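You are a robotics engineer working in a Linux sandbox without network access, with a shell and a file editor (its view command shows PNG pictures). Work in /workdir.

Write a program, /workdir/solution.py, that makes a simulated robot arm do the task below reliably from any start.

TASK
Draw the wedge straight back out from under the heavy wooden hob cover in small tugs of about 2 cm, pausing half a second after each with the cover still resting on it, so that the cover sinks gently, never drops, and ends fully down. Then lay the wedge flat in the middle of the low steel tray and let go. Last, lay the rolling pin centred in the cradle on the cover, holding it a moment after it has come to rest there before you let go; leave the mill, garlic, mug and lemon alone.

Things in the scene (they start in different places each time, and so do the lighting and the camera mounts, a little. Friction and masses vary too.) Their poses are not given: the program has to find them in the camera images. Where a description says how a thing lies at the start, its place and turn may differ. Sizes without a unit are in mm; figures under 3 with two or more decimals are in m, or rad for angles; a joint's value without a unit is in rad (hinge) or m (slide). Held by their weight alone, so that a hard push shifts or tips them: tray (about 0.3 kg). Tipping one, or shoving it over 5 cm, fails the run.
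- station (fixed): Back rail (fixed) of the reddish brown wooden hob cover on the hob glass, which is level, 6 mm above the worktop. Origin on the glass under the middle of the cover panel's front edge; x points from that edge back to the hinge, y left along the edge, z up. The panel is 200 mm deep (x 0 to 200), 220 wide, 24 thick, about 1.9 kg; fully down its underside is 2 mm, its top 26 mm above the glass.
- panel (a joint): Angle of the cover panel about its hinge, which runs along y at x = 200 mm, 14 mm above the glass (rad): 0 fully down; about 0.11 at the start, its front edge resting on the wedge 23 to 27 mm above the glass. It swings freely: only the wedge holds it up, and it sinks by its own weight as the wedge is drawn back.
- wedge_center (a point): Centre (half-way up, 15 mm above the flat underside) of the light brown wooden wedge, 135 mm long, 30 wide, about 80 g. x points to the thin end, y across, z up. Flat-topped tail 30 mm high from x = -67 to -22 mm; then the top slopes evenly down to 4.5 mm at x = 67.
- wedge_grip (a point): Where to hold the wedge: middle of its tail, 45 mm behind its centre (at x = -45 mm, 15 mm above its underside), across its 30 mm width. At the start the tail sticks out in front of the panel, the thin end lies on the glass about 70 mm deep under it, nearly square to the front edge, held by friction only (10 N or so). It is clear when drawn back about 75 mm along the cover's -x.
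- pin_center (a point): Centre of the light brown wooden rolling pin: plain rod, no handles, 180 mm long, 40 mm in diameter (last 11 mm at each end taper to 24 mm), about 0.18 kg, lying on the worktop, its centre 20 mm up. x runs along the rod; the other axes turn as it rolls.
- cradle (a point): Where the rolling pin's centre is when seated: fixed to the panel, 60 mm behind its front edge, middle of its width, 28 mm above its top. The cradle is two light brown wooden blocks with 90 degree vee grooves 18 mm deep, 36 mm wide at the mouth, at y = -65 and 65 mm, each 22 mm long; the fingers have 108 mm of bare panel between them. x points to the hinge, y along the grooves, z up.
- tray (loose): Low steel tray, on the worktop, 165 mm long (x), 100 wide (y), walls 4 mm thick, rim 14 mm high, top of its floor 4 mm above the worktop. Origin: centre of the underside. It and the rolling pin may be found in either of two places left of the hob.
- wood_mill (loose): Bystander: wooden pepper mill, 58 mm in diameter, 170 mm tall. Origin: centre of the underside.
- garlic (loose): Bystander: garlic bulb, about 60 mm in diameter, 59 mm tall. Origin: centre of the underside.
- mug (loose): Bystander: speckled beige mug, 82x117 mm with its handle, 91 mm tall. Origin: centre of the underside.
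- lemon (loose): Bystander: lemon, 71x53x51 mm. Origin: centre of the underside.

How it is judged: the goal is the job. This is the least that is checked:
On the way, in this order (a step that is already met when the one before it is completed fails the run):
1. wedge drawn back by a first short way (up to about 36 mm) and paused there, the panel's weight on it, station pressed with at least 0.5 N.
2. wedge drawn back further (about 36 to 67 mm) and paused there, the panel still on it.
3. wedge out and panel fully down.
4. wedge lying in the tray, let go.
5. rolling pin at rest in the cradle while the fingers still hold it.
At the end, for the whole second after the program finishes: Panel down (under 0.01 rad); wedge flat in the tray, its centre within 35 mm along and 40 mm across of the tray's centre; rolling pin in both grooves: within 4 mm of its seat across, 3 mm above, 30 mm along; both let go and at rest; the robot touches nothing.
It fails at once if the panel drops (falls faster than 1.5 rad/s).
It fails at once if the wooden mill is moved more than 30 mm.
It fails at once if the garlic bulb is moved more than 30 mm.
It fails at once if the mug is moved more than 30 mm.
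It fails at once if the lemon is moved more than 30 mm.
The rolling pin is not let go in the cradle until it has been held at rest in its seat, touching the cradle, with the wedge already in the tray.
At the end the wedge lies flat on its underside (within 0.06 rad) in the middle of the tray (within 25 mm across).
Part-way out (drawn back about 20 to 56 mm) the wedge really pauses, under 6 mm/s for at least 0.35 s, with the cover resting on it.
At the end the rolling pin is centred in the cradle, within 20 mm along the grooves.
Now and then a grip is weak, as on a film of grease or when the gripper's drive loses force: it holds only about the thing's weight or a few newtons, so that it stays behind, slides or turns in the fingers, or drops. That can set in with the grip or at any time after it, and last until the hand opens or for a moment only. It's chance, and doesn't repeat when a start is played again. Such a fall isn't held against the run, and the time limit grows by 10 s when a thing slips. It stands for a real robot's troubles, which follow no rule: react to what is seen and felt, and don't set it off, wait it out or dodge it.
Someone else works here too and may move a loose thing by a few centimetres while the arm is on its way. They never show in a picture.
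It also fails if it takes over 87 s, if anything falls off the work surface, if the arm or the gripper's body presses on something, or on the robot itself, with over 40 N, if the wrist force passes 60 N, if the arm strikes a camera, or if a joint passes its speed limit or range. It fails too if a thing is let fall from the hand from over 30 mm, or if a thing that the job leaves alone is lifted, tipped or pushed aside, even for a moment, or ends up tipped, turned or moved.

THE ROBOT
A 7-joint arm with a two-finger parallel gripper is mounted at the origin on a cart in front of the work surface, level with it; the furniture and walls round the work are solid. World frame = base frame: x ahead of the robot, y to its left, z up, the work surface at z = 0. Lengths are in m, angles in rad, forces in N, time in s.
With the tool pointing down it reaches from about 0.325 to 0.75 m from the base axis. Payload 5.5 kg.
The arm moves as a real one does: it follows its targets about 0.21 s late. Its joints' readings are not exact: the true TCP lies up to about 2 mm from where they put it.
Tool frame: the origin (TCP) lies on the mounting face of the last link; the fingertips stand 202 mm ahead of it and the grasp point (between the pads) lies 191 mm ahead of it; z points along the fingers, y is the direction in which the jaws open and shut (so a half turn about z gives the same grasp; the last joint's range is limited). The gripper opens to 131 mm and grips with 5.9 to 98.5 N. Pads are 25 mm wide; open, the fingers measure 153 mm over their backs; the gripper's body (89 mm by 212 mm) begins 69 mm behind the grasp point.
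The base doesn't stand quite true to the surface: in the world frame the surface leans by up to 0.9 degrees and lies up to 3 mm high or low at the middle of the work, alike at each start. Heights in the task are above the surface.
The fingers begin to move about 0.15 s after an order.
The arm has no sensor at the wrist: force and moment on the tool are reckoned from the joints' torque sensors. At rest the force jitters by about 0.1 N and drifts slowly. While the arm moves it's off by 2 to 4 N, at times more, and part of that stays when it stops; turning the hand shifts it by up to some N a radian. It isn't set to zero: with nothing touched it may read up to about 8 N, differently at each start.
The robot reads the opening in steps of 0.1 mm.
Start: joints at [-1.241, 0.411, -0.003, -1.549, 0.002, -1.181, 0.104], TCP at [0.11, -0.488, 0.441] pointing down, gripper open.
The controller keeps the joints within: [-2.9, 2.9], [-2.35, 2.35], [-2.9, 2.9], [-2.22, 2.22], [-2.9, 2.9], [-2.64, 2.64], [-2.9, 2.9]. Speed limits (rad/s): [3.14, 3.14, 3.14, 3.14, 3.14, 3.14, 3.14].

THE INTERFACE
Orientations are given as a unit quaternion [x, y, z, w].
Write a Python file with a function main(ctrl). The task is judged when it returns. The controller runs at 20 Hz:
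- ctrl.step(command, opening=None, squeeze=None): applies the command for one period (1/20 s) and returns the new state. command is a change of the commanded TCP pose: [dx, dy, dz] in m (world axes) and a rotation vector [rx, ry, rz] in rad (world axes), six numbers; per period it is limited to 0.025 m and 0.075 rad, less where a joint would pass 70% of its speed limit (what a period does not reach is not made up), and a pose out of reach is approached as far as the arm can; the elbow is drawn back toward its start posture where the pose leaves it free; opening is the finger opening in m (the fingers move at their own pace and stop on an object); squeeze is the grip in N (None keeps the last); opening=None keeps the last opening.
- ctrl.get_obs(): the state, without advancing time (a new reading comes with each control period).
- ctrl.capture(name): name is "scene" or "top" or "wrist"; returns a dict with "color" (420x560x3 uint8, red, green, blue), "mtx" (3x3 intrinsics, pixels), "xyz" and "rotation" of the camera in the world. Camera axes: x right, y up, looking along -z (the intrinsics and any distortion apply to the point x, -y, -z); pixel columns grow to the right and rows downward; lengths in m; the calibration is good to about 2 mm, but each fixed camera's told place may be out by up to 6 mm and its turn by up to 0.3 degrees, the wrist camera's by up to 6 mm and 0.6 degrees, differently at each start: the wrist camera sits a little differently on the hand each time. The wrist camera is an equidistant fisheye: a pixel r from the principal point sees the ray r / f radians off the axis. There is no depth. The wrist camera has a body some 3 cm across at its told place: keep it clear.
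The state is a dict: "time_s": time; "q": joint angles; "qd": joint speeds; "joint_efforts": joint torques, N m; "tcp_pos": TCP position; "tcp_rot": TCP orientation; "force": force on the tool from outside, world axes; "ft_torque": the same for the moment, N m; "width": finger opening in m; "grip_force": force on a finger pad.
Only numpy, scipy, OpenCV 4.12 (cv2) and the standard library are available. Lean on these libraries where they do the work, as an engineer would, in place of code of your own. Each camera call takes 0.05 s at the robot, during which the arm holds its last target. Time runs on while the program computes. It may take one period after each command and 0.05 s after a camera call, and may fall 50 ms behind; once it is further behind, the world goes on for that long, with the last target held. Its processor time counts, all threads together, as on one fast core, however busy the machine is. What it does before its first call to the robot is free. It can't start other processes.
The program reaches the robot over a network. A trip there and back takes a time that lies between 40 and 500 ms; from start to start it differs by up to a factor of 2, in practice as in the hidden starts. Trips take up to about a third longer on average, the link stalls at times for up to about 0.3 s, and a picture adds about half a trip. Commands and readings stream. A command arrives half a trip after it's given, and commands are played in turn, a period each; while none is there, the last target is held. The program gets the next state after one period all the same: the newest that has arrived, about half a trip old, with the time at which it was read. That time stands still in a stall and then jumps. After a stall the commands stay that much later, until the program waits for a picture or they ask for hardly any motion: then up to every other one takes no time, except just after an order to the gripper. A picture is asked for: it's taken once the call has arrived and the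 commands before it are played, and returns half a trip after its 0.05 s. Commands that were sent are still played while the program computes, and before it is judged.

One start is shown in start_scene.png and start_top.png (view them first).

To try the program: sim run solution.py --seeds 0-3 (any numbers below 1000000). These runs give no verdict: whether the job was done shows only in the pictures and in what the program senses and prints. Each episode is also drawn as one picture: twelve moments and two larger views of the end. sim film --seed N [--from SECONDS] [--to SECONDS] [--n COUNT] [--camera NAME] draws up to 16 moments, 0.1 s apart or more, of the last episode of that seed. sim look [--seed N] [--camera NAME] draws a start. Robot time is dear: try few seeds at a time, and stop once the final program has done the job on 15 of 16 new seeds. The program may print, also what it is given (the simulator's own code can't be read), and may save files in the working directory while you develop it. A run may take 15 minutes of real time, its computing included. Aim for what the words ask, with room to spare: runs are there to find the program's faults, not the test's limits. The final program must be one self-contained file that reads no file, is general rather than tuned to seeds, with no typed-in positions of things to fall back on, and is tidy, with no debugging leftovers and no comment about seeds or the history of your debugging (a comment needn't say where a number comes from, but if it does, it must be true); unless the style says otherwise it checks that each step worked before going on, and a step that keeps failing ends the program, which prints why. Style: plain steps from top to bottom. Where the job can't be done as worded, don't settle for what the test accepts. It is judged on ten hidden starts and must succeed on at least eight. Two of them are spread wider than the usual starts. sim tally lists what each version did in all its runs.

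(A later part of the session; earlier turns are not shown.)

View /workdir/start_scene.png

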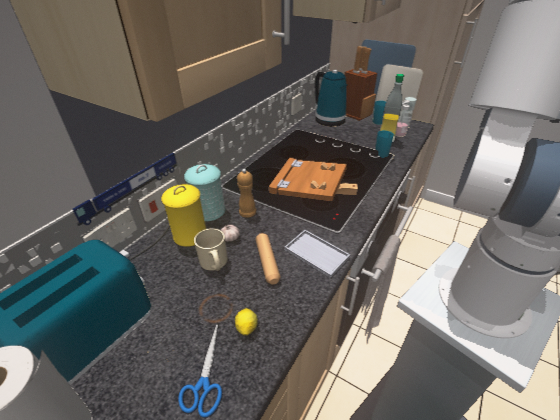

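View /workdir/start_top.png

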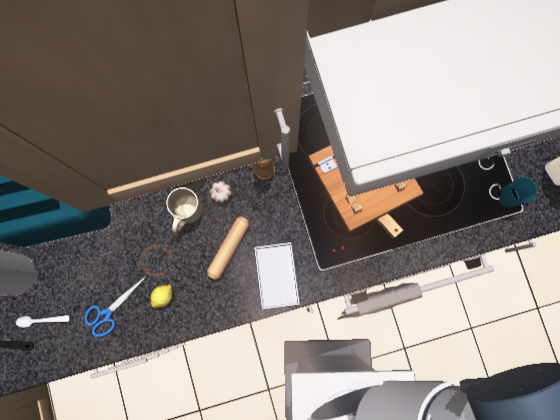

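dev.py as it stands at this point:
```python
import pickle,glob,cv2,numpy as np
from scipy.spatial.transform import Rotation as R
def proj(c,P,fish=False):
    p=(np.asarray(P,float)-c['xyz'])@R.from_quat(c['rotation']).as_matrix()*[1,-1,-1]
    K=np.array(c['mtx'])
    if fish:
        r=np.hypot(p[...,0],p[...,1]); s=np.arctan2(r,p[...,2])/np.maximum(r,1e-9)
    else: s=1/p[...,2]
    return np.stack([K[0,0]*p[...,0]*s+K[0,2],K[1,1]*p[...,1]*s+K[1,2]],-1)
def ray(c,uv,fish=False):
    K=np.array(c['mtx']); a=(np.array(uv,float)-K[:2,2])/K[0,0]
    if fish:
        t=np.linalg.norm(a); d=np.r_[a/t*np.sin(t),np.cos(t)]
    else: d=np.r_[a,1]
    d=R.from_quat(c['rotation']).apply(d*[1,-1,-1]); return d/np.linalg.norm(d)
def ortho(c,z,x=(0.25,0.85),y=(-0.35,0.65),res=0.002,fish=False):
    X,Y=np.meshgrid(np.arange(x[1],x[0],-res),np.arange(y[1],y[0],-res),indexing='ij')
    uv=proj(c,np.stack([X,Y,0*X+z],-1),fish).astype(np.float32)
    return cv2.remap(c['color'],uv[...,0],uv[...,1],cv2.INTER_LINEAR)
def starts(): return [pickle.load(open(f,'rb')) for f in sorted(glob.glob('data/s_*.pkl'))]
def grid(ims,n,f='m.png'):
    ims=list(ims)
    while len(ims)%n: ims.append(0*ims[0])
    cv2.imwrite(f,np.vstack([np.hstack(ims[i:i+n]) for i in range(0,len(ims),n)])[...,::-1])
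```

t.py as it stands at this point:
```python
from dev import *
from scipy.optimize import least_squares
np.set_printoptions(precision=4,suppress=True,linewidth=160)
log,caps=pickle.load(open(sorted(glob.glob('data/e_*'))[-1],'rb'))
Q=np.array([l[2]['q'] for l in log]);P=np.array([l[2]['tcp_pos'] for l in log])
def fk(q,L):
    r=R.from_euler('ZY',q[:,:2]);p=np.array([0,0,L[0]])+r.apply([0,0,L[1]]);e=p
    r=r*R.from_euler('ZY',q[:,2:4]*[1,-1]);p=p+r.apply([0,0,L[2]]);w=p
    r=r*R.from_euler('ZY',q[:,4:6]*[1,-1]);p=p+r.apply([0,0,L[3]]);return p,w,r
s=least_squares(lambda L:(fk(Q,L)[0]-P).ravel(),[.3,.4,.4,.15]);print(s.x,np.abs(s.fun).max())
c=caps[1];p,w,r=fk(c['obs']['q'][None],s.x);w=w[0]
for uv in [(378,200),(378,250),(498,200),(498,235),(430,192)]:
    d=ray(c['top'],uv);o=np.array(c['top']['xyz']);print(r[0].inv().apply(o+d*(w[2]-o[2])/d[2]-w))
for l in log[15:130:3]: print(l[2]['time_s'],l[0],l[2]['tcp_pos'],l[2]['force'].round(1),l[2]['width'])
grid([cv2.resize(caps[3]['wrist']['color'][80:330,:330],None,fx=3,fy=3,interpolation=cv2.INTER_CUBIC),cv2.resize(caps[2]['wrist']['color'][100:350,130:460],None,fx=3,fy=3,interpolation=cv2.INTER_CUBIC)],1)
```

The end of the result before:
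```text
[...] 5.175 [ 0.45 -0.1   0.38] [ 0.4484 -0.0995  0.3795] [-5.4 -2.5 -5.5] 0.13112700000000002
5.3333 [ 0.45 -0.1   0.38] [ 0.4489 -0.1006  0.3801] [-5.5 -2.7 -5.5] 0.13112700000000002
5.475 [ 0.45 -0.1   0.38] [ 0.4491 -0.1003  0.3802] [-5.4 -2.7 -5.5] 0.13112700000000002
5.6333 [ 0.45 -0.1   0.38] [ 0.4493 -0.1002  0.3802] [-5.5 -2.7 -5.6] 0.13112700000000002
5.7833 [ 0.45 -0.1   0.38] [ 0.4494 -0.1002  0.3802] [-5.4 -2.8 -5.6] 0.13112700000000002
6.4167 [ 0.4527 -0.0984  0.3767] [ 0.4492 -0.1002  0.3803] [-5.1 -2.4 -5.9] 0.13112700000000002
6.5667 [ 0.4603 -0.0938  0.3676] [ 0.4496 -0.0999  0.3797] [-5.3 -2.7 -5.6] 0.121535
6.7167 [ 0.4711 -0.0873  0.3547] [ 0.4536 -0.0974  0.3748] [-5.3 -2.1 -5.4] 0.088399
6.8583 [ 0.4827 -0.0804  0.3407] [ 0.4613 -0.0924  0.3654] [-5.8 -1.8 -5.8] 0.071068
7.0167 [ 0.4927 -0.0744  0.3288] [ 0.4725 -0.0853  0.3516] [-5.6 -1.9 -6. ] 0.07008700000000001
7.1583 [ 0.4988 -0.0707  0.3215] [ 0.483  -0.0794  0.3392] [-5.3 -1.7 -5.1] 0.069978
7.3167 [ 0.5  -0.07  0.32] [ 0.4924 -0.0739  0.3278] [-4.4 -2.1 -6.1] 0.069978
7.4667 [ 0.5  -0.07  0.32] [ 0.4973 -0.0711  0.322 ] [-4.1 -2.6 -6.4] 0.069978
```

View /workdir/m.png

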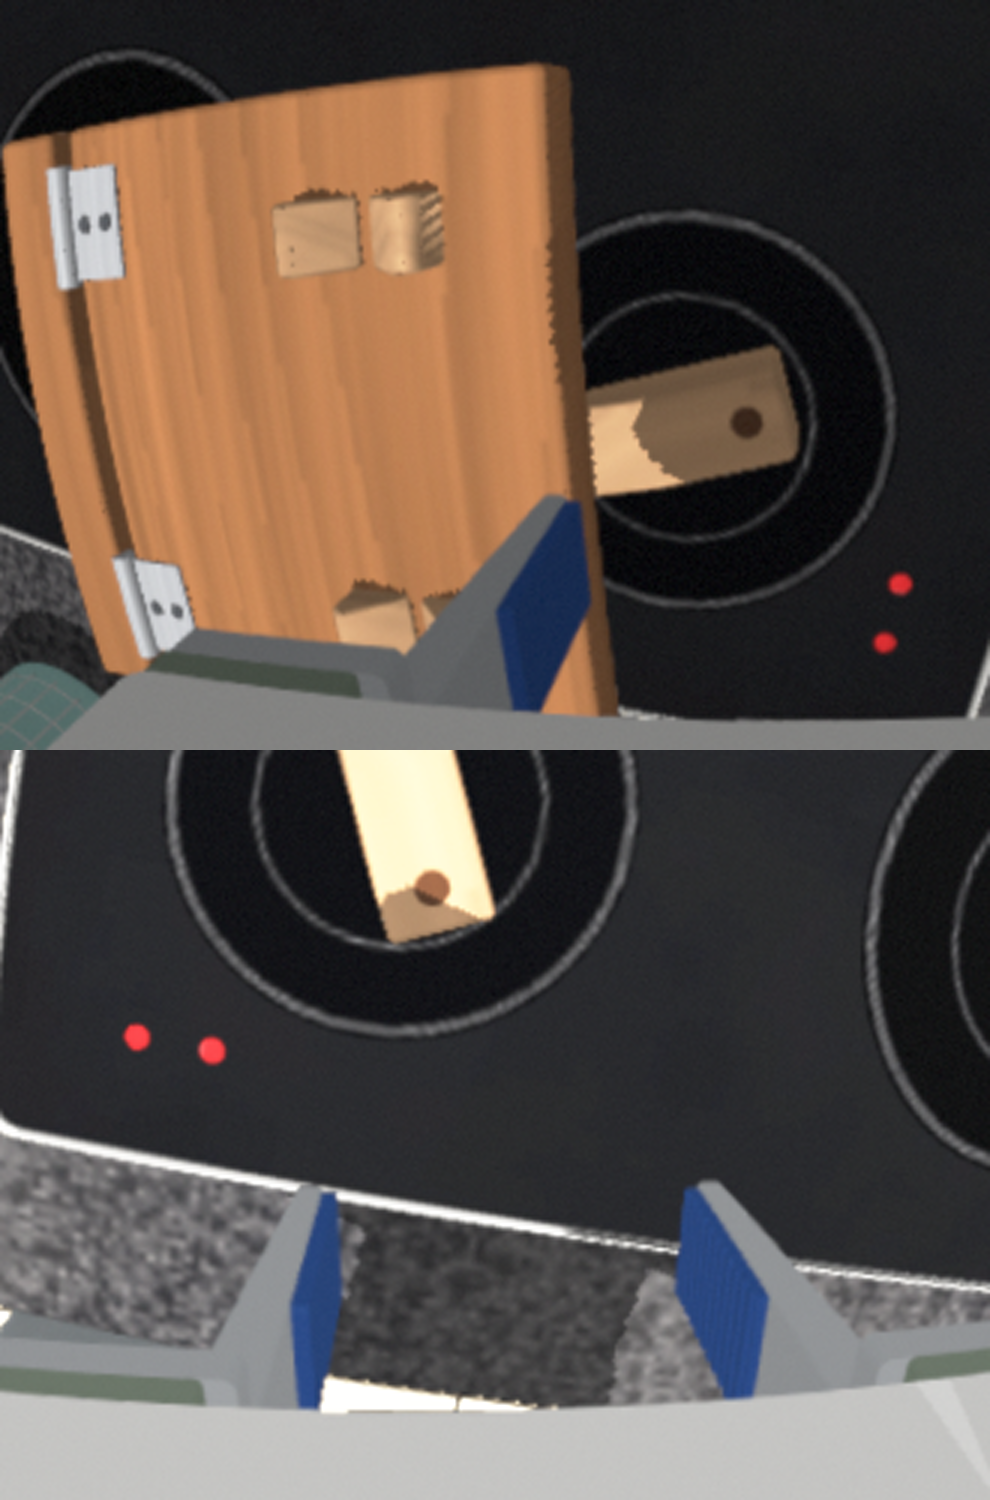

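```bash
cd /workdir; cat > t.py <<'E'
from dev import *
import itertools
np.set_printoptions(precision=4,suppress=True,linewidth=160)
log,caps=pickle.load(open(sorted(glob.glob('data/e_*'))[-1],'rb'))
def tri(rs):
    A=sum(np.eye(3)-np.outer(d,d) for o,d in rs); b=sum((np.eye(3)-np.outer(d,d))@o for o,d in rs); return np.linalg.solve(A,b)
for c,a,b in [(caps[2],(310,46),(355,204)),(caps[4],(298,88),(183,311))]:
    print(tri([(np.array(c['scene']['xyz']),ray(c['scene'],a)),(np.array(c['top']['xyz']),ray(c['top'],b))])-c['obs']['tcp_pos'])
c=caps[1];w=c['obs']['tcp_pos']+[0,0,.14]
for uv in [(378,200),(378,250),(498,200),(498,235),(430,192)]:
    d=ray(c['top'],uv);o=np.array(c['top']['xyz']);print((o+d*(w[2]-o[2])/d[2]-w))
S=starts();ims=[]
for s in S[:6]+caps[1:3]:
    im=cv2.resize(s['wrist']['color'][225:335,130:460],None,fx=4,fy=4,interpolation=cv2.INTER_CUBIC)
    ob=s['obs'];Rt=R.from_quat(ob['tcp_rot'])
    for p in itertools.product((-.0125,.0125),(-ob['width']/2,ob['width']/2),(.18,.202)):
        uv=(proj(s['wrist'],Rt.apply(p)+ob['tcp_pos'],True)-[130,225]+.5)*4-.5
        cv2.circle(im,tuple(int(a) for a in uv),2,(255,0,0),-1)
    ims.append(im)
grid(ims[2:],1)
E
python3 t.py
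```

View /workdir/m.png

```text
[-0.0048  0.1407  0.1856]
[-0.0695  0.1072  0.1835]
[0.0513 0.1357 0.    ]
[-0.0322  0.138   0.    ]
[ 0.0516 -0.0636  0.    ]
[-0.007  -0.0598  0.    ]
[0.065  0.0487 0.    ]
```

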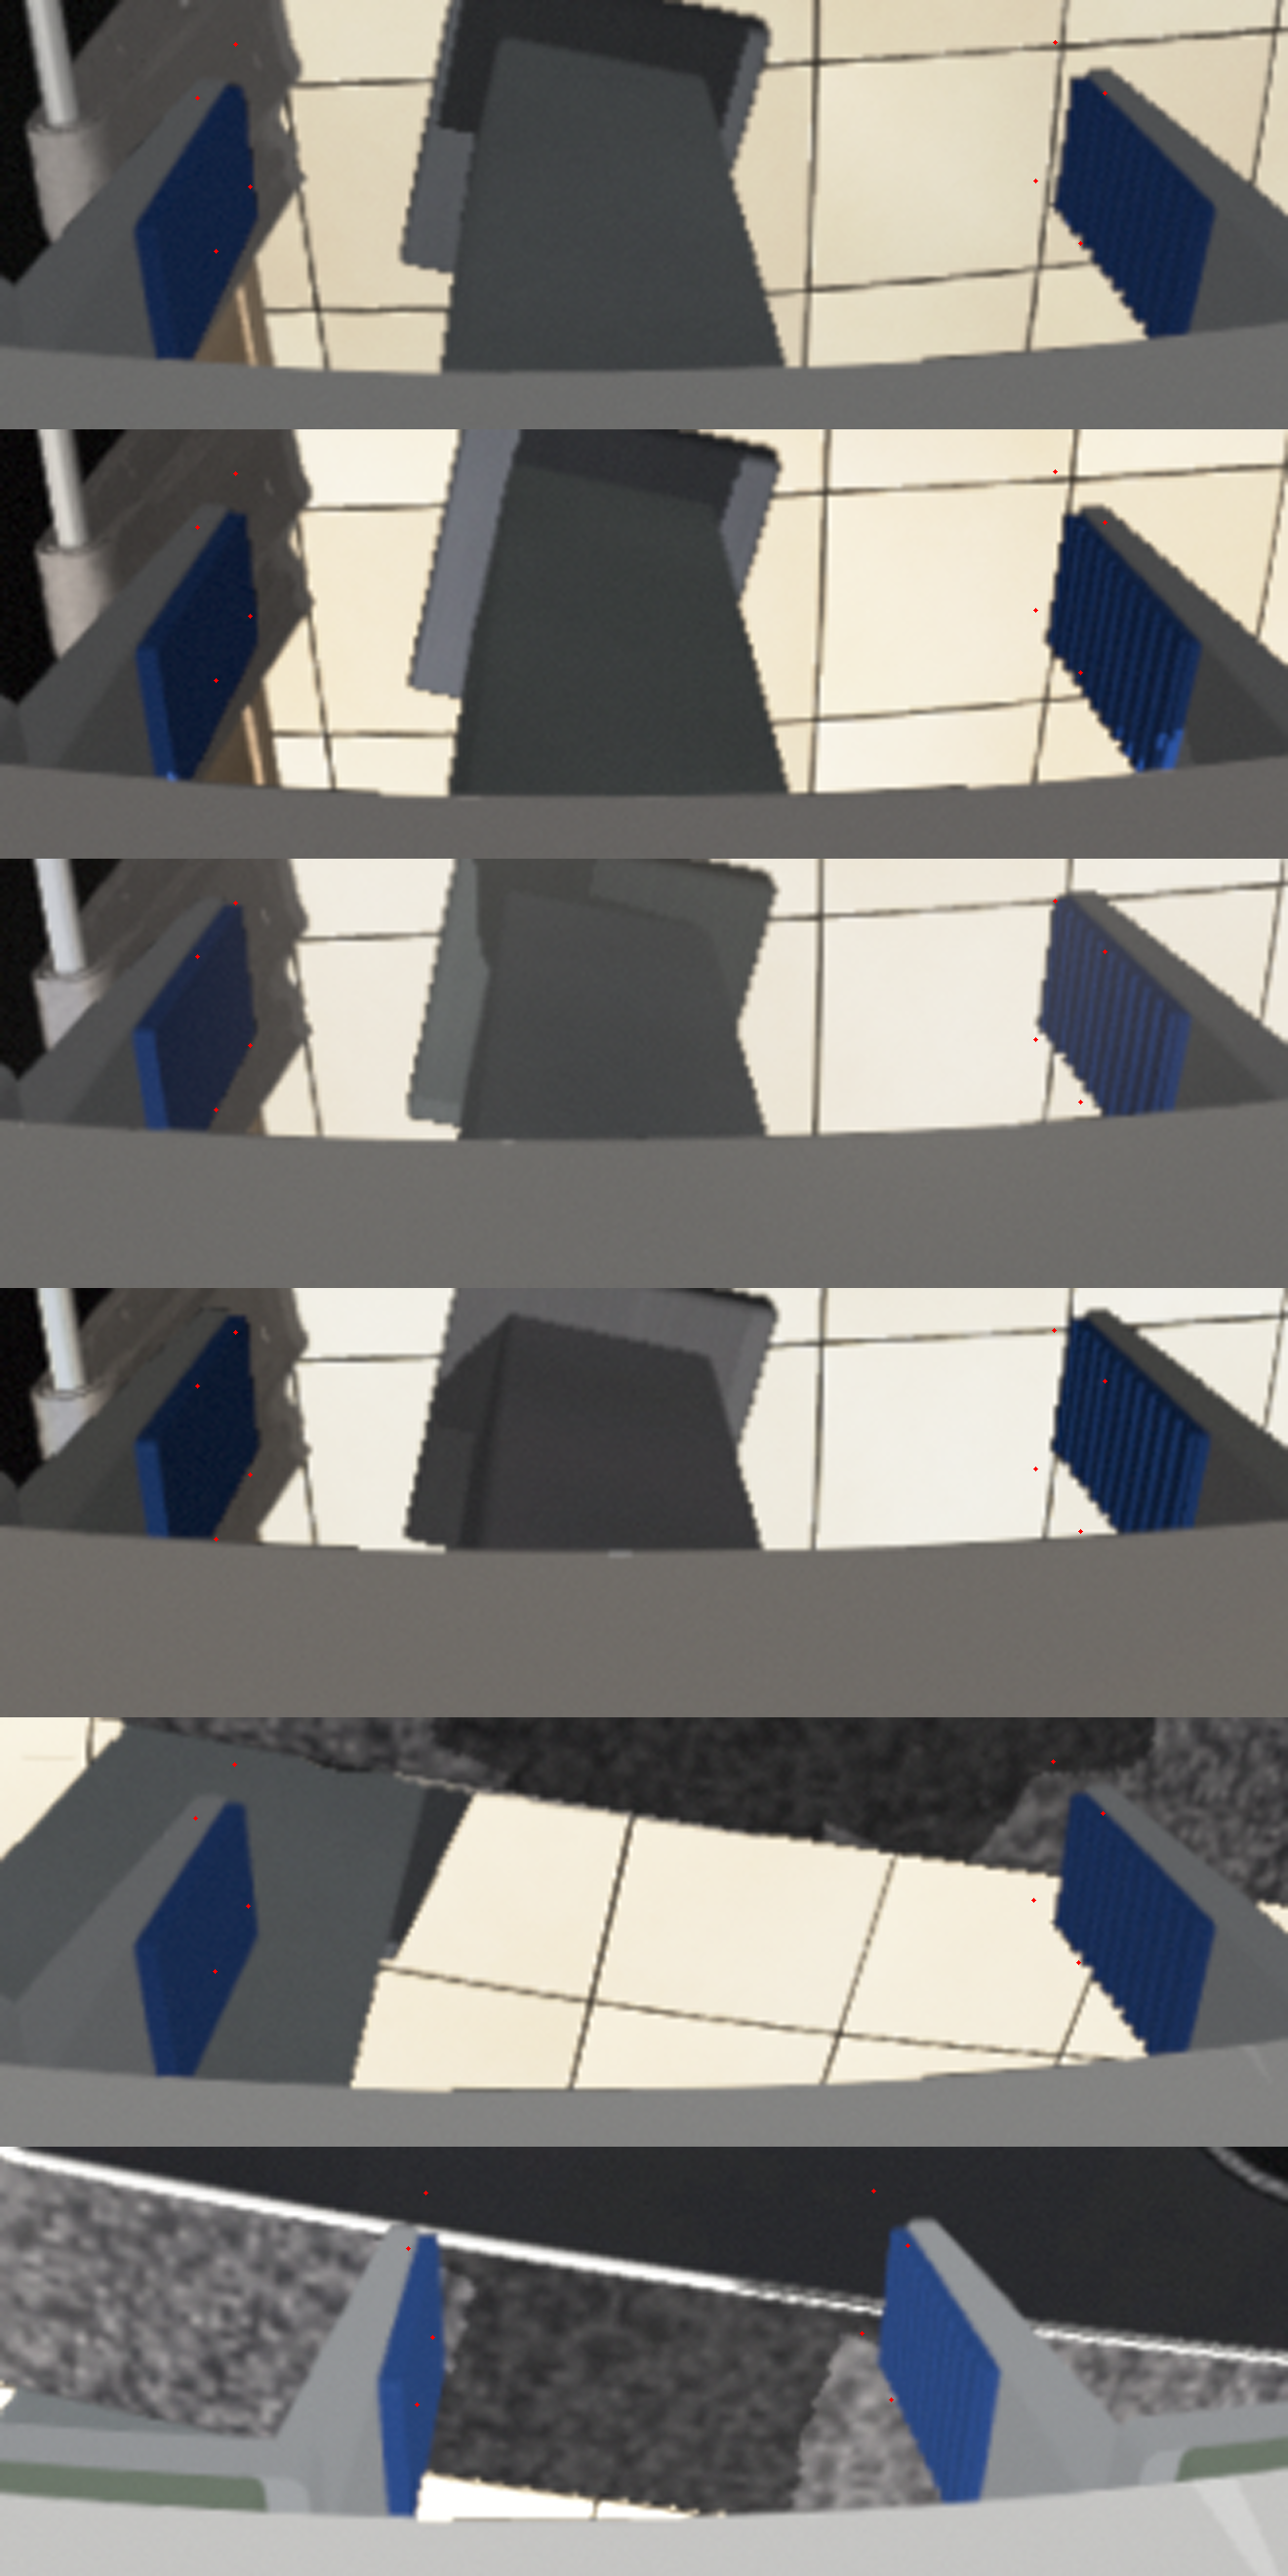

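```bash
cd /workdir; cat > p1.py <<'E'
"""Draw the wedge from under the hob cover, lay it in the tray, seat the rolling pin in the cradle.

The fixed cameras find the things roughly. The wrist camera, calibrated on the finger pads,
measures each one by fitting its outline. Poses are 4x4 matrices; units are m, rad, N and s.
"""
from itertools import product

import cv2
import numpy as np
from scipy.ndimage import gaussian_filter1d
from scipy.optimize import least_squares
from scipy.spatial.transform import Rotation

cv2.setNumThreads(1)


class Failed(Exception):
    """A step cannot be done; the text says why."""


# ---------------------------------------------------------------- geometry

def pose(x=0.0, y=0.0, z=0.0, yaw=0.0, pitch=0.0, roll=0.0):
    matrix = np.eye(4)
    matrix[:3, :3] = Rotation.from_euler("ZYX", [yaw, pitch, roll]).as_matrix()
    matrix[:3, 3] = x, y, z
    return matrix


def apply(frame, points):
    return np.asarray(points, float) @ frame[:3, :3].T + frame[:3, 3]


def relative(frame, other):
    return np.linalg.solve(frame, other)


def yaw_of(frame):
    return np.arctan2(frame[1, 0], frame[0, 0])


def pitch_of(frame):
    return -np.arcsin(frame[2, 0])


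def turn_between(a, b):
    """Rotation vector, in world axes, that takes pose a to pose b."""
    return Rotation.from_matrix(b[:3, :3] @ a[:3, :3].T).as_rotvec()


def distance(a, b):
    return np.linalg.norm(a[:3, 3] - b[:3, 3])


def at_height(frame, z):
    return pose(z=z - frame[2, 3]) @ frame


def box(xs, ys, zs):
    return np.array(list(product(xs, ys, zs)), float)


# Convex shapes of the things, as corner points in their own frames.
HINGE = pose(0.200, 0, 0.014)
PANEL = box((-0.200, 0), (-0.110, 0.110), (-0.012, 0.012))  # about the hinge
SEAT = pose(0.060, 0, 0.054, yaw=np.pi / 2)                 # the seated pin in the station frame
WEDGE = np.vstack([box((-0.0675, -0.022), (-0.015, 0.015), (-0.015, 0.015)),
                   box((0.0675,), (-0.015, 0.015), (-0.015, -0.0105))])
TRAY = box((-0.0825, 0.0825), (-0.050, 0.050), (0, 0.014))
PIN = np.array([(x, radius * np.cos(a), radius * np.sin(a))
                for x, radius in ((-0.090, 0.012), (-0.079, 0.020), (0.079, 0.020), (0.090, 0.012))
                for a in np.linspace(0, 2 * np.pi, 32, endpoint=False)])
GLASS_HEIGHT = 0.006


def wedge_depth(station, wedge):
    """How far the thin end reaches in under the panel's front edge."""
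    return apply(relative(station, wedge), WEDGE)[:, 0].max()


def panel_angle(depth):
    """Angle of the panel when it rests on a wedge that is this deep under it."""
    return (0.0025 + depth * 0.0255 / 0.0895) / 0.200 if depth > 0 else 0.0


# ---------------------------------------------------------------- vision

class View:
    """One picture and its camera pose. In each colour map, values over 1 mean 'this material'."""

    def __init__(self, shot, fisheye=False):
        self.rgb = shot["color"].astype(np.float32)
        self.mtx = np.array(shot["mtx"], float)
        self.fisheye = fisheye
        self.camera = pose(*shot["xyz"])
        self.camera[:3, :3] = Rotation.from_quat(shot["rotation"]).as_matrix()
        self.hidden = np.zeros(self.rgb.shape[:2], np.float32)
        red, green, blue = cv2.split(self.rgb)
        self.wood = (red - blue) / (14 + 0.08 * red)
        self.pad = (blue - red) / 15
        self.steel = np.minimum(red, blue) / 110 * (self.wood < 1)

    def project(self, points):
        p = apply(np.linalg.inv(self.camera), points) * (1, -1, -1)
        if self.fisheye:
            off_axis = np.hypot(p[..., 0], p[..., 1]) + 1e-12
            scale = np.arctan2(off_axis, p[..., 2]) / off_axis
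        else:
            scale = 1 / np.maximum(p[..., 2], 1e-3)
        return p[..., :2] * scale[..., None] * np.diag(self.mtx)[:2] + self.mtx[:2, 2]


def sample(image, pixels, outside=0.0):
    """Values of an image at a two-dimensional array of pixel positions."""
    return cv2.remap(image, pixels.astype(np.float32), None, cv2.INTER_LINEAR, borderValue=outside)


def find_rectangle(view, colour, size, centre, span, cell):
    """Best match for a level rectangle of a colour within span of centre, at centre's height.

    Returns its pose, x pointing away from the robot, and a score: 1 if the rectangle is filled
    and nothing of that colour borders on it.
    """
    ticks = np.arange(-span - 0.6 * size[0], span + 0.6 * size[0], cell)
    ground = centre + np.stack(np.meshgrid(ticks, ticks, [0.0]), -1)[:, :, 0]
    pixels = view.project(ground)
    seen = sample(view.hidden, pixels, 1.0) < 0.5
    plan = np.where(seen, sample(colour, pixels) > 1, 0.4).astype(np.float32)
    border = 0.012
    half = int((np.hypot(*size) / 2 + border) / cell) + 1
    x, y = np.meshgrid(*[np.arange(-half, half + 1) * cell] * 2)
    allowed = (np.linalg.norm(ground - centre, axis=-1) < span).astype(np.uint8)

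    def match(yaw):
        gap = np.maximum(abs(x * np.cos(yaw) + y * np.sin(yaw)) - size[0] / 2,
                         abs(y * np.cos(yaw) - x * np.sin(yaw)) - size[1] / 2)
        inner, ring = gap < 0, (gap >= 0) & (gap < border)
        response = cv2.filter2D(plan, -1, (inner / inner.sum() - ring / ring.sum()).astype(np.float32))
        _, score, _, (column, row) = cv2.minMaxLoc(response, allowed)
        return score, yaw, row, column

    rough = max(map(match, np.radians(np.arange(0, 180, 10))))[1]
    score, yaw, row, column = max(map(match, rough + np.radians(np.arange(-6, 7, 2))))
    place = ground[row, column]
    if np.cos(yaw - np.arctan2(place[1], place[0])) < 0:
        yaw -= np.pi
    return pose(*place, yaw), score


def outline(view, shape, frame):
    """Points along a convex shape's silhouette, in its own frame, and their outward image normals."""
    p = apply(relative(view.camera, frame), shape) * (1, -1, -1)
    corners = shape[cv2.convexHull((p[:, :2] / p[:, 2:]).astype(np.float32), returnPoints=False)[:, 0]]
    points, ahead = [], []
    for a, b in zip(corners, np.roll(corners, -1, 0)):
        count = int(np.linalg.norm(b - a) / 0.002) + 1
        shares = (np.arange(count)[:, None] + 0.5) / count
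        points.append(a + shares * (b - a))
        ahead.append(a + (shares + 0.01) * (b - a))
    points = np.vstack(points)
    along = view.project(apply(frame, np.vstack(ahead))) - view.project(apply(frame, points))
    return points, along[:, ::-1] * (1, -1) / np.linalg.norm(along, axis=1, keepdims=True)


def find_edges(view, colour, pixels, normals, reach):
    """Where the colour ends along each normal, within reach pixels, and whether it clearly does."""
    offsets = np.arange(-reach - 3, reach + 3.1, 0.5)
    lines = pixels[:, None] + offsets[:, None] * normals[:, None]
    values = sample(colour, lines)
    fall = -gaussian_filter1d(np.clip(values, 0.3, 1.8), 2, axis=1, order=1)
    best = 6 + np.argmax((fall * (1 - 0.3 * abs(offsets) / reach))[:, 6:-6], axis=1)
    rows, window = np.arange(len(pixels))[:, None], best[:, None] + np.arange(-4, 5)
    weights = np.maximum(-np.gradient(values, axis=1)[rows, window], 1e-6) ** 2
    shift = np.average(offsets[window], axis=1, weights=weights)
    in_sight = sample(view.hidden, lines, 1.0)[rows, window].max(axis=1) < 0.1
    return pixels + shift[:, None] * normals, in_sight & (fall[rows[:, 0], best] > 0.06), in_sight


def fit_outline(view, colour, shapes, guess, spread, reaches=(16, 6, 3)):
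    """Refine a pose so that the shapes' silhouettes lie on the edges of a colour.

    spread names the free arguments of pose(), with how far off the guess may be in each.
    Returns the pose and the share of the visible outline that agrees with the picture.
    """
    sigma = np.array(list(spread.values()))
    change = np.zeros(len(sigma))

    def changed(values):
        return guess @ pose(**dict(zip(spread, values * sigma)))

    def misfit(values):
        error = ((view.project(apply(changed(values), points)) - edges) * normals).sum(axis=1)
        return np.r_[error[clear], 0.7 * values]

    for reach in reaches:
        frame = changed(change)
        points, normals = map(np.vstack, zip(*(outline(view, shape, frame) for shape in shapes)))
        edges, clear, in_sight = find_edges(view, colour, view.project(apply(frame, points)), normals, reach)
        if clear.sum() < 15:
            return guess, 0.0
        result = least_squares(misfit, change, loss="cauchy", f_scale=reach / 4, ftol=1e-4, max_nfev=20)
        change = result.x
    return changed(change), (abs(result.fun[:-len(sigma)]) < 1.5).sum() / in_sight.sum()


def find_station(scene, top):
    """Rough poses of the station and the wedge: the cover's front is where the wedge sticks out."""
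    cover, score = find_rectangle(scene, scene.wood, (0.235, 0.235), WORK_CENTRE + (0, 0, 0.035), WORK_SPAN, 0.005)
    if score < 0.5:
        raise Failed("the hob cover is not to be seen")
    across = np.arange(-0.14, 0.14, 0.002)
    strip = np.stack(np.meshgrid(np.arange(-0.05, -0.015, 0.003), across, [0.028]), -1)[:, :, 0]
    bar = np.r_[np.full(12, -1 / 24), np.zeros(3), np.full(15, 1 / 15), np.zeros(3), np.full(12, -1 / 24)]
    sides = []
    for quarter in range(4):
        station = at_height(cover @ pose(yaw=quarter * np.pi / 2) @ pose(-0.117), GLASS_HEIGHT)
        profile = sum((sample(view.wood, view.project(apply(station, strip))) > 1).mean(axis=1)
                      for view in (scene, top))
        response = np.convolve(profile / 2, bar, "valid")
        facing_robot = station[:2, 0] @ station[:2, 3] > 0
        sides.append((response.max() * facing_robot, across[response.argmax() + len(bar) // 2], station))
    score, y, station = max(sides, key=lambda side: side[0])
    if score < 0.25:
        raise Failed("no wedge is to be seen at the cover's edge")
    return station, station @ pose(0.003, y, 0.015)


WORK_CENTRE, WORK_SPAN = np.array([0.54, 0.15, 0.0]), 0.5
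E
cat > t.py <<'E'
from dev import *
from p1 import *
import time
np.set_printoptions(precision=4,suppress=True,linewidth=160)
S=starts()
def draw(v,items,k=1):
    im=cv2.resize(v.rgb.astype(np.uint8),None,fx=k,fy=k,interpolation=cv2.INTER_CUBIC)
    for sh,fr in items:
        p,n=outline(v,sh,fr)
        for u in (v.project(apply(fr,p))+.5)*k-.5: cv2.circle(im,tuple(int(round(a)) for a in u),0,(0,255,0),-1)
    return im
ims=[];ms=[]
for s in S:
    sc,tp=View(s['scene']),View(s['top']);t=time.process_time()
    st,w=find_station(sc,tp)
    tr,a=find_rectangle(tp,tp.steel,(.165,.1),WORK_CENTRE+(0,0,.01),.5,.005)
    pn,b=find_rectangle(tp,tp.wood,(.18,.04),WORK_CENTRE+(0,0,.02),.5,.005)
    print(st[:2,3],round(yaw_of(st),2),relative(st,w)[1,3].round(3),tr[:2,3],round(yaw_of(tr),2),round(a,2),pn[:2,3],round(yaw_of(pn),2),round(b,2),round(time.process_time()-t,2))
    ims.append(draw(tp,[(PANEL,st@HINGE@pose(pitch=.11)),(WEDGE,w),(TRAY,at_height(tr,0)),(PIN,pn)])[100:340,120:480])
    ms.append(np.clip(np.dstack([tp.wood>1,tp.steel>1,sc.wood>1])*255,0,255).astype(np.uint8)[100:340,120:480])
grid(ims+ms,4)
for tip,z0,t,g,hx in [(.202,.157,.003,0,.0125),(.202,.152,.003,0,.0125),(.202,.147,.003,0,.0125),(.202,.152,.002,0,.0125),(.202,.157,.002,0,.0125),(.202,.162,.002,0,.0125)]:
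  out=[]
  for s in S:
    v=View(s['wrist'],True);v.hidden[298:]=1;ob=s['obs'];T=pose(*ob['tcp_pos']);T[:3,:3]=R.from_quat(ob['tcp_rot']).as_matrix()
    h=ob['width']/2+g
    pads=[apply(relative(v.camera,T),box((-hx,hx),(k*h,k*(h+t)),(z0,tip))) for k in(-1,1)]
    f,q=fit_outline(v,v.pad,pads,v.camera,dict(x=.004,y=.004,z=.004,yaw=.006,pitch=.003,roll=.003),(20,10,4,3))
    d=relative(v.camera,f);out.append(np.r_[d[:3,3]*1e3,np.degrees(R.from_matrix(d[:3,:3]).as_rotvec()),q])
  print(z0,t,np.mean(out,0),np.std(out,0))
E
python3 t.py
```

View /workdir/m.png

```text
Traceback (most recent call last):
  File "/workdir/t.py", line 15, in <module>
    st,w=find_station(sc,tp)
         ~~~~~~~~~~~~^^^^^^^
  File "/workdir/p1.py", line 224, in find_station
    raise Failed("no wedge is to be seen at the cover's edge")
p1.Failed: no wedge is to be seen at the cover's edge
```

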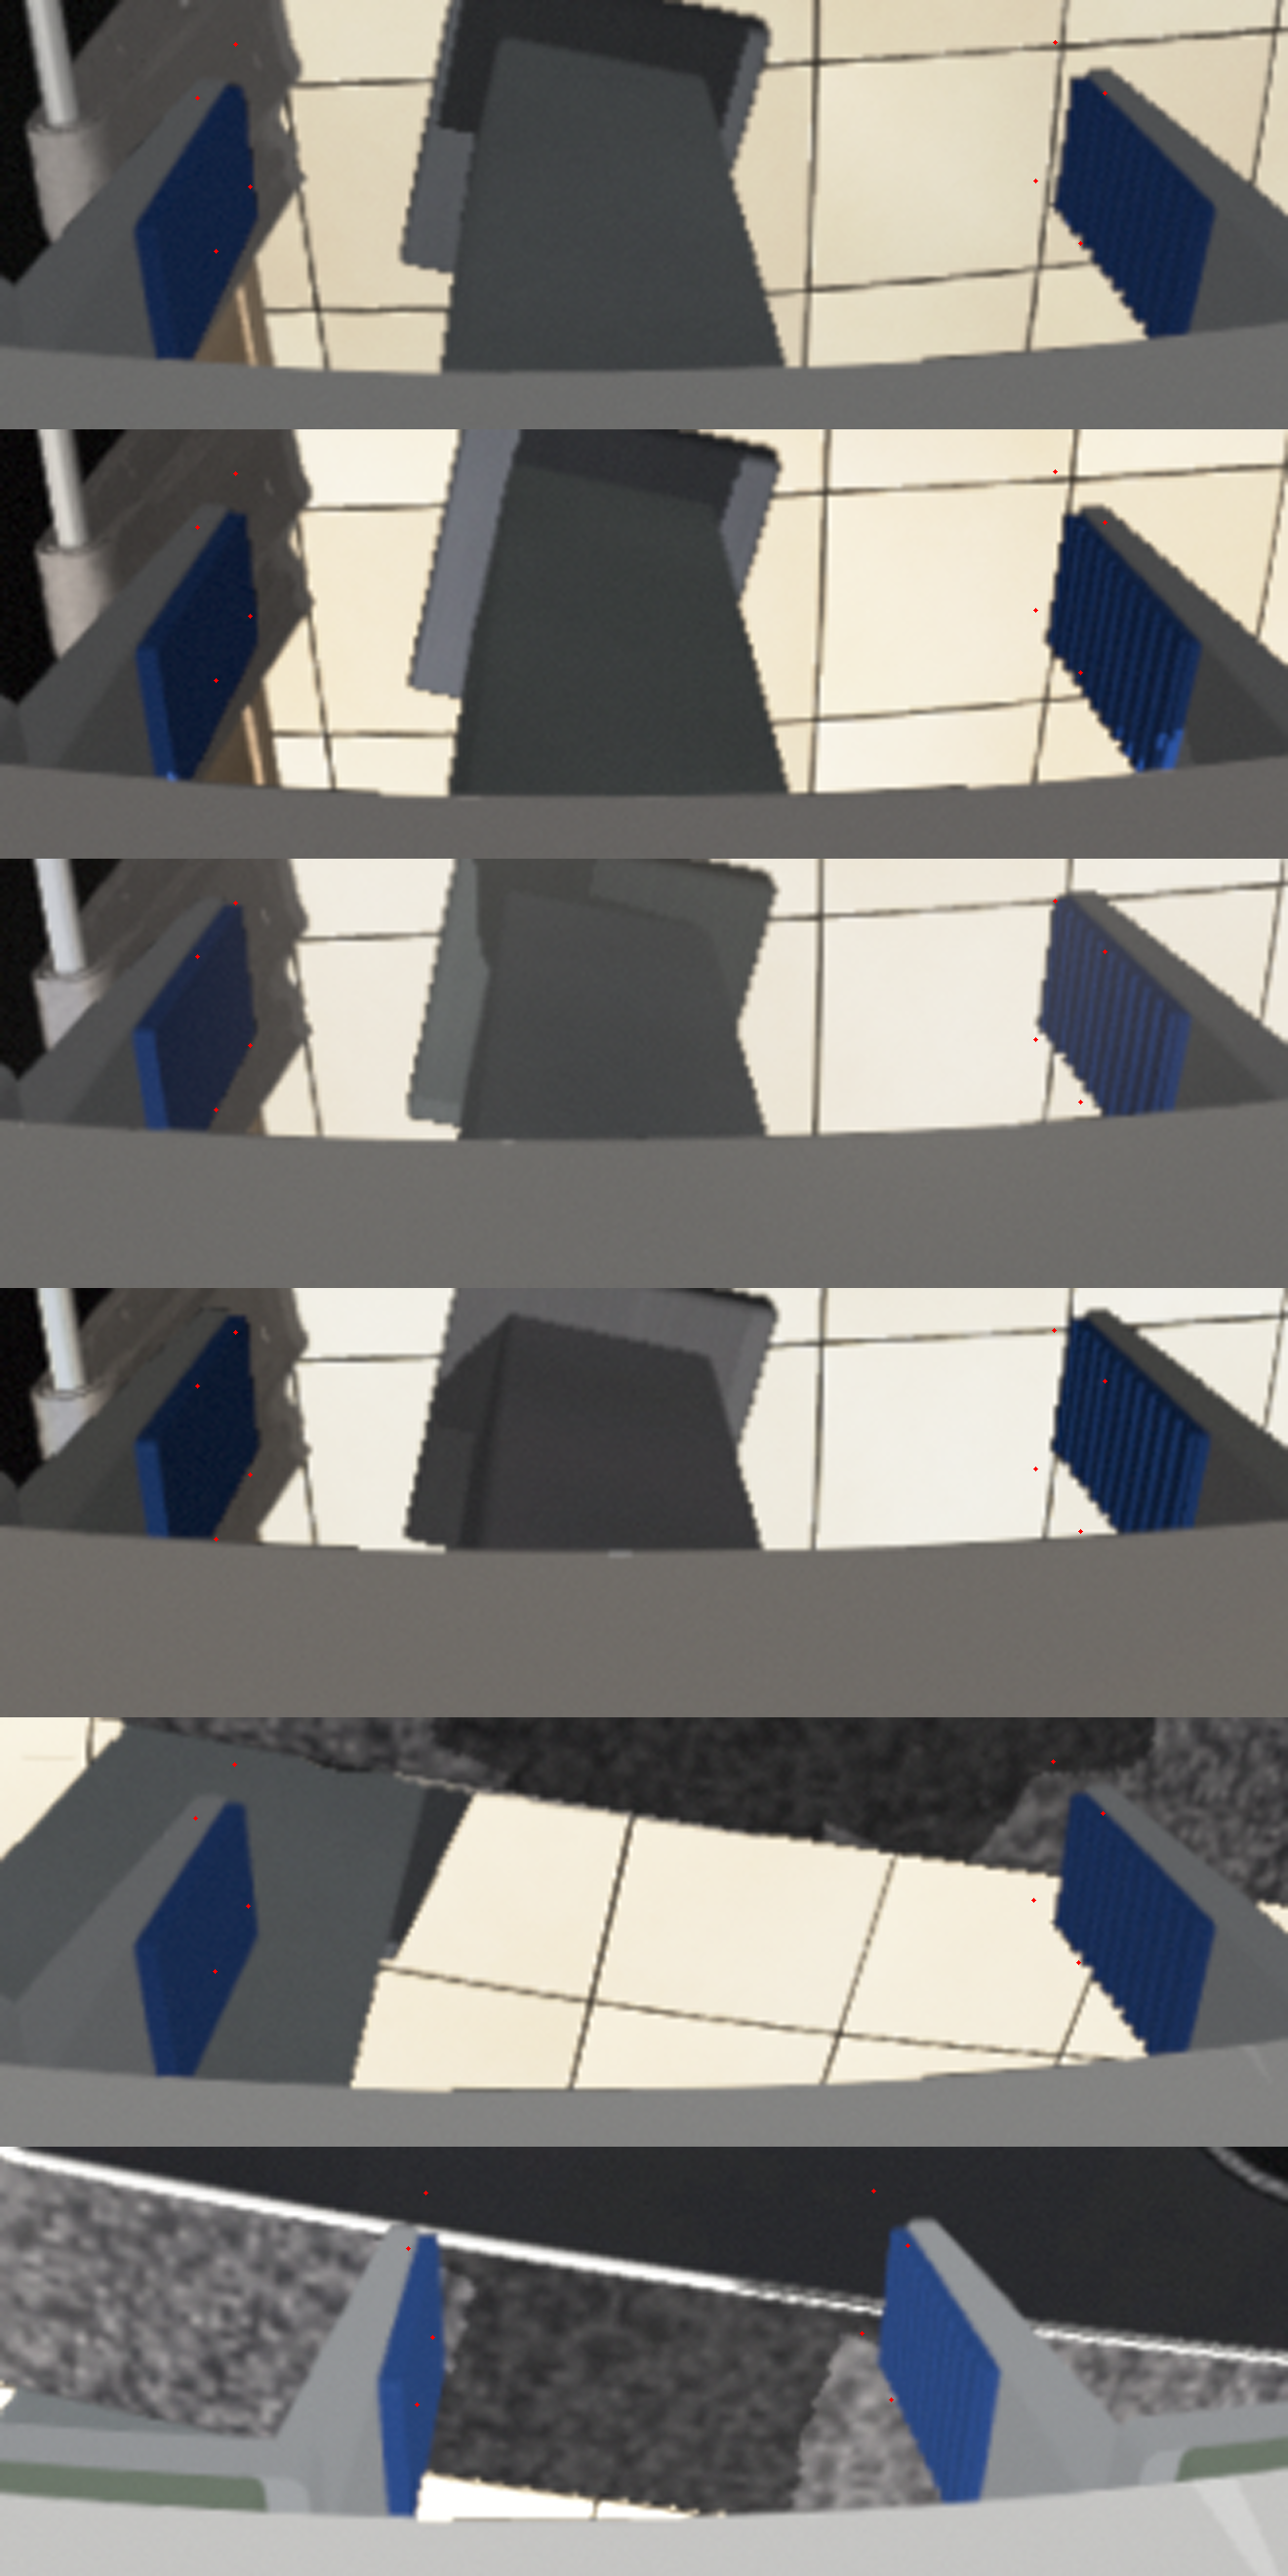

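```bash
cd /workdir; cat > t2.py <<'E'
from dev import *
from p1 import *
S=starts();ims=[]
for s in S:
    sc,tp=View(s['scene']),View(s['top'])
    c,q=find_rectangle(sc,sc.wood,(.235,.235),WORK_CENTRE+(0,0,.035),.5,.005);print(c[:2,3],yaw_of(c),q)
    ims+=[(np.dstack([v.wood>1,v.steel>1,v.wood>2.3])*255).astype(np.uint8)[::2,::2] for v in (sc,tp)]
grid(ims,6)
E
python3 t2.py
```

View /workdir/m.png

```text
[ 0.629 -0.006] -0.3141592653589793 0.5413263440132141
[ 0.209 -0.101] -1.361356816555577 0.614943265914917
[0.654 0.034] -0.4537856055185255 0.5390623211860657
[ 0.199 -0.106] -1.361356816555577 0.6070933938026428
[ 0.644 -0.041] -0.3141592653589793 0.5166041254997253
[0.674 0.024] -0.41887902047863923 0.5295693278312683
[ 0.689 -0.131] -1.1519173063162573 0.479486346244812
[0.634 0.034] -0.7679448708775051 0.5318372845649719
[ 0.204 -0.096] -1.3264502315156903 0.5843267440795898
[0.884 0.379] 1.6406094968746698 0.5618982315063477
[0.649 0.009] -0.6632251157578453 0.5054706931114197
[ 0.204 -0.116] -1.361356816555577 0.6164373159408569
```

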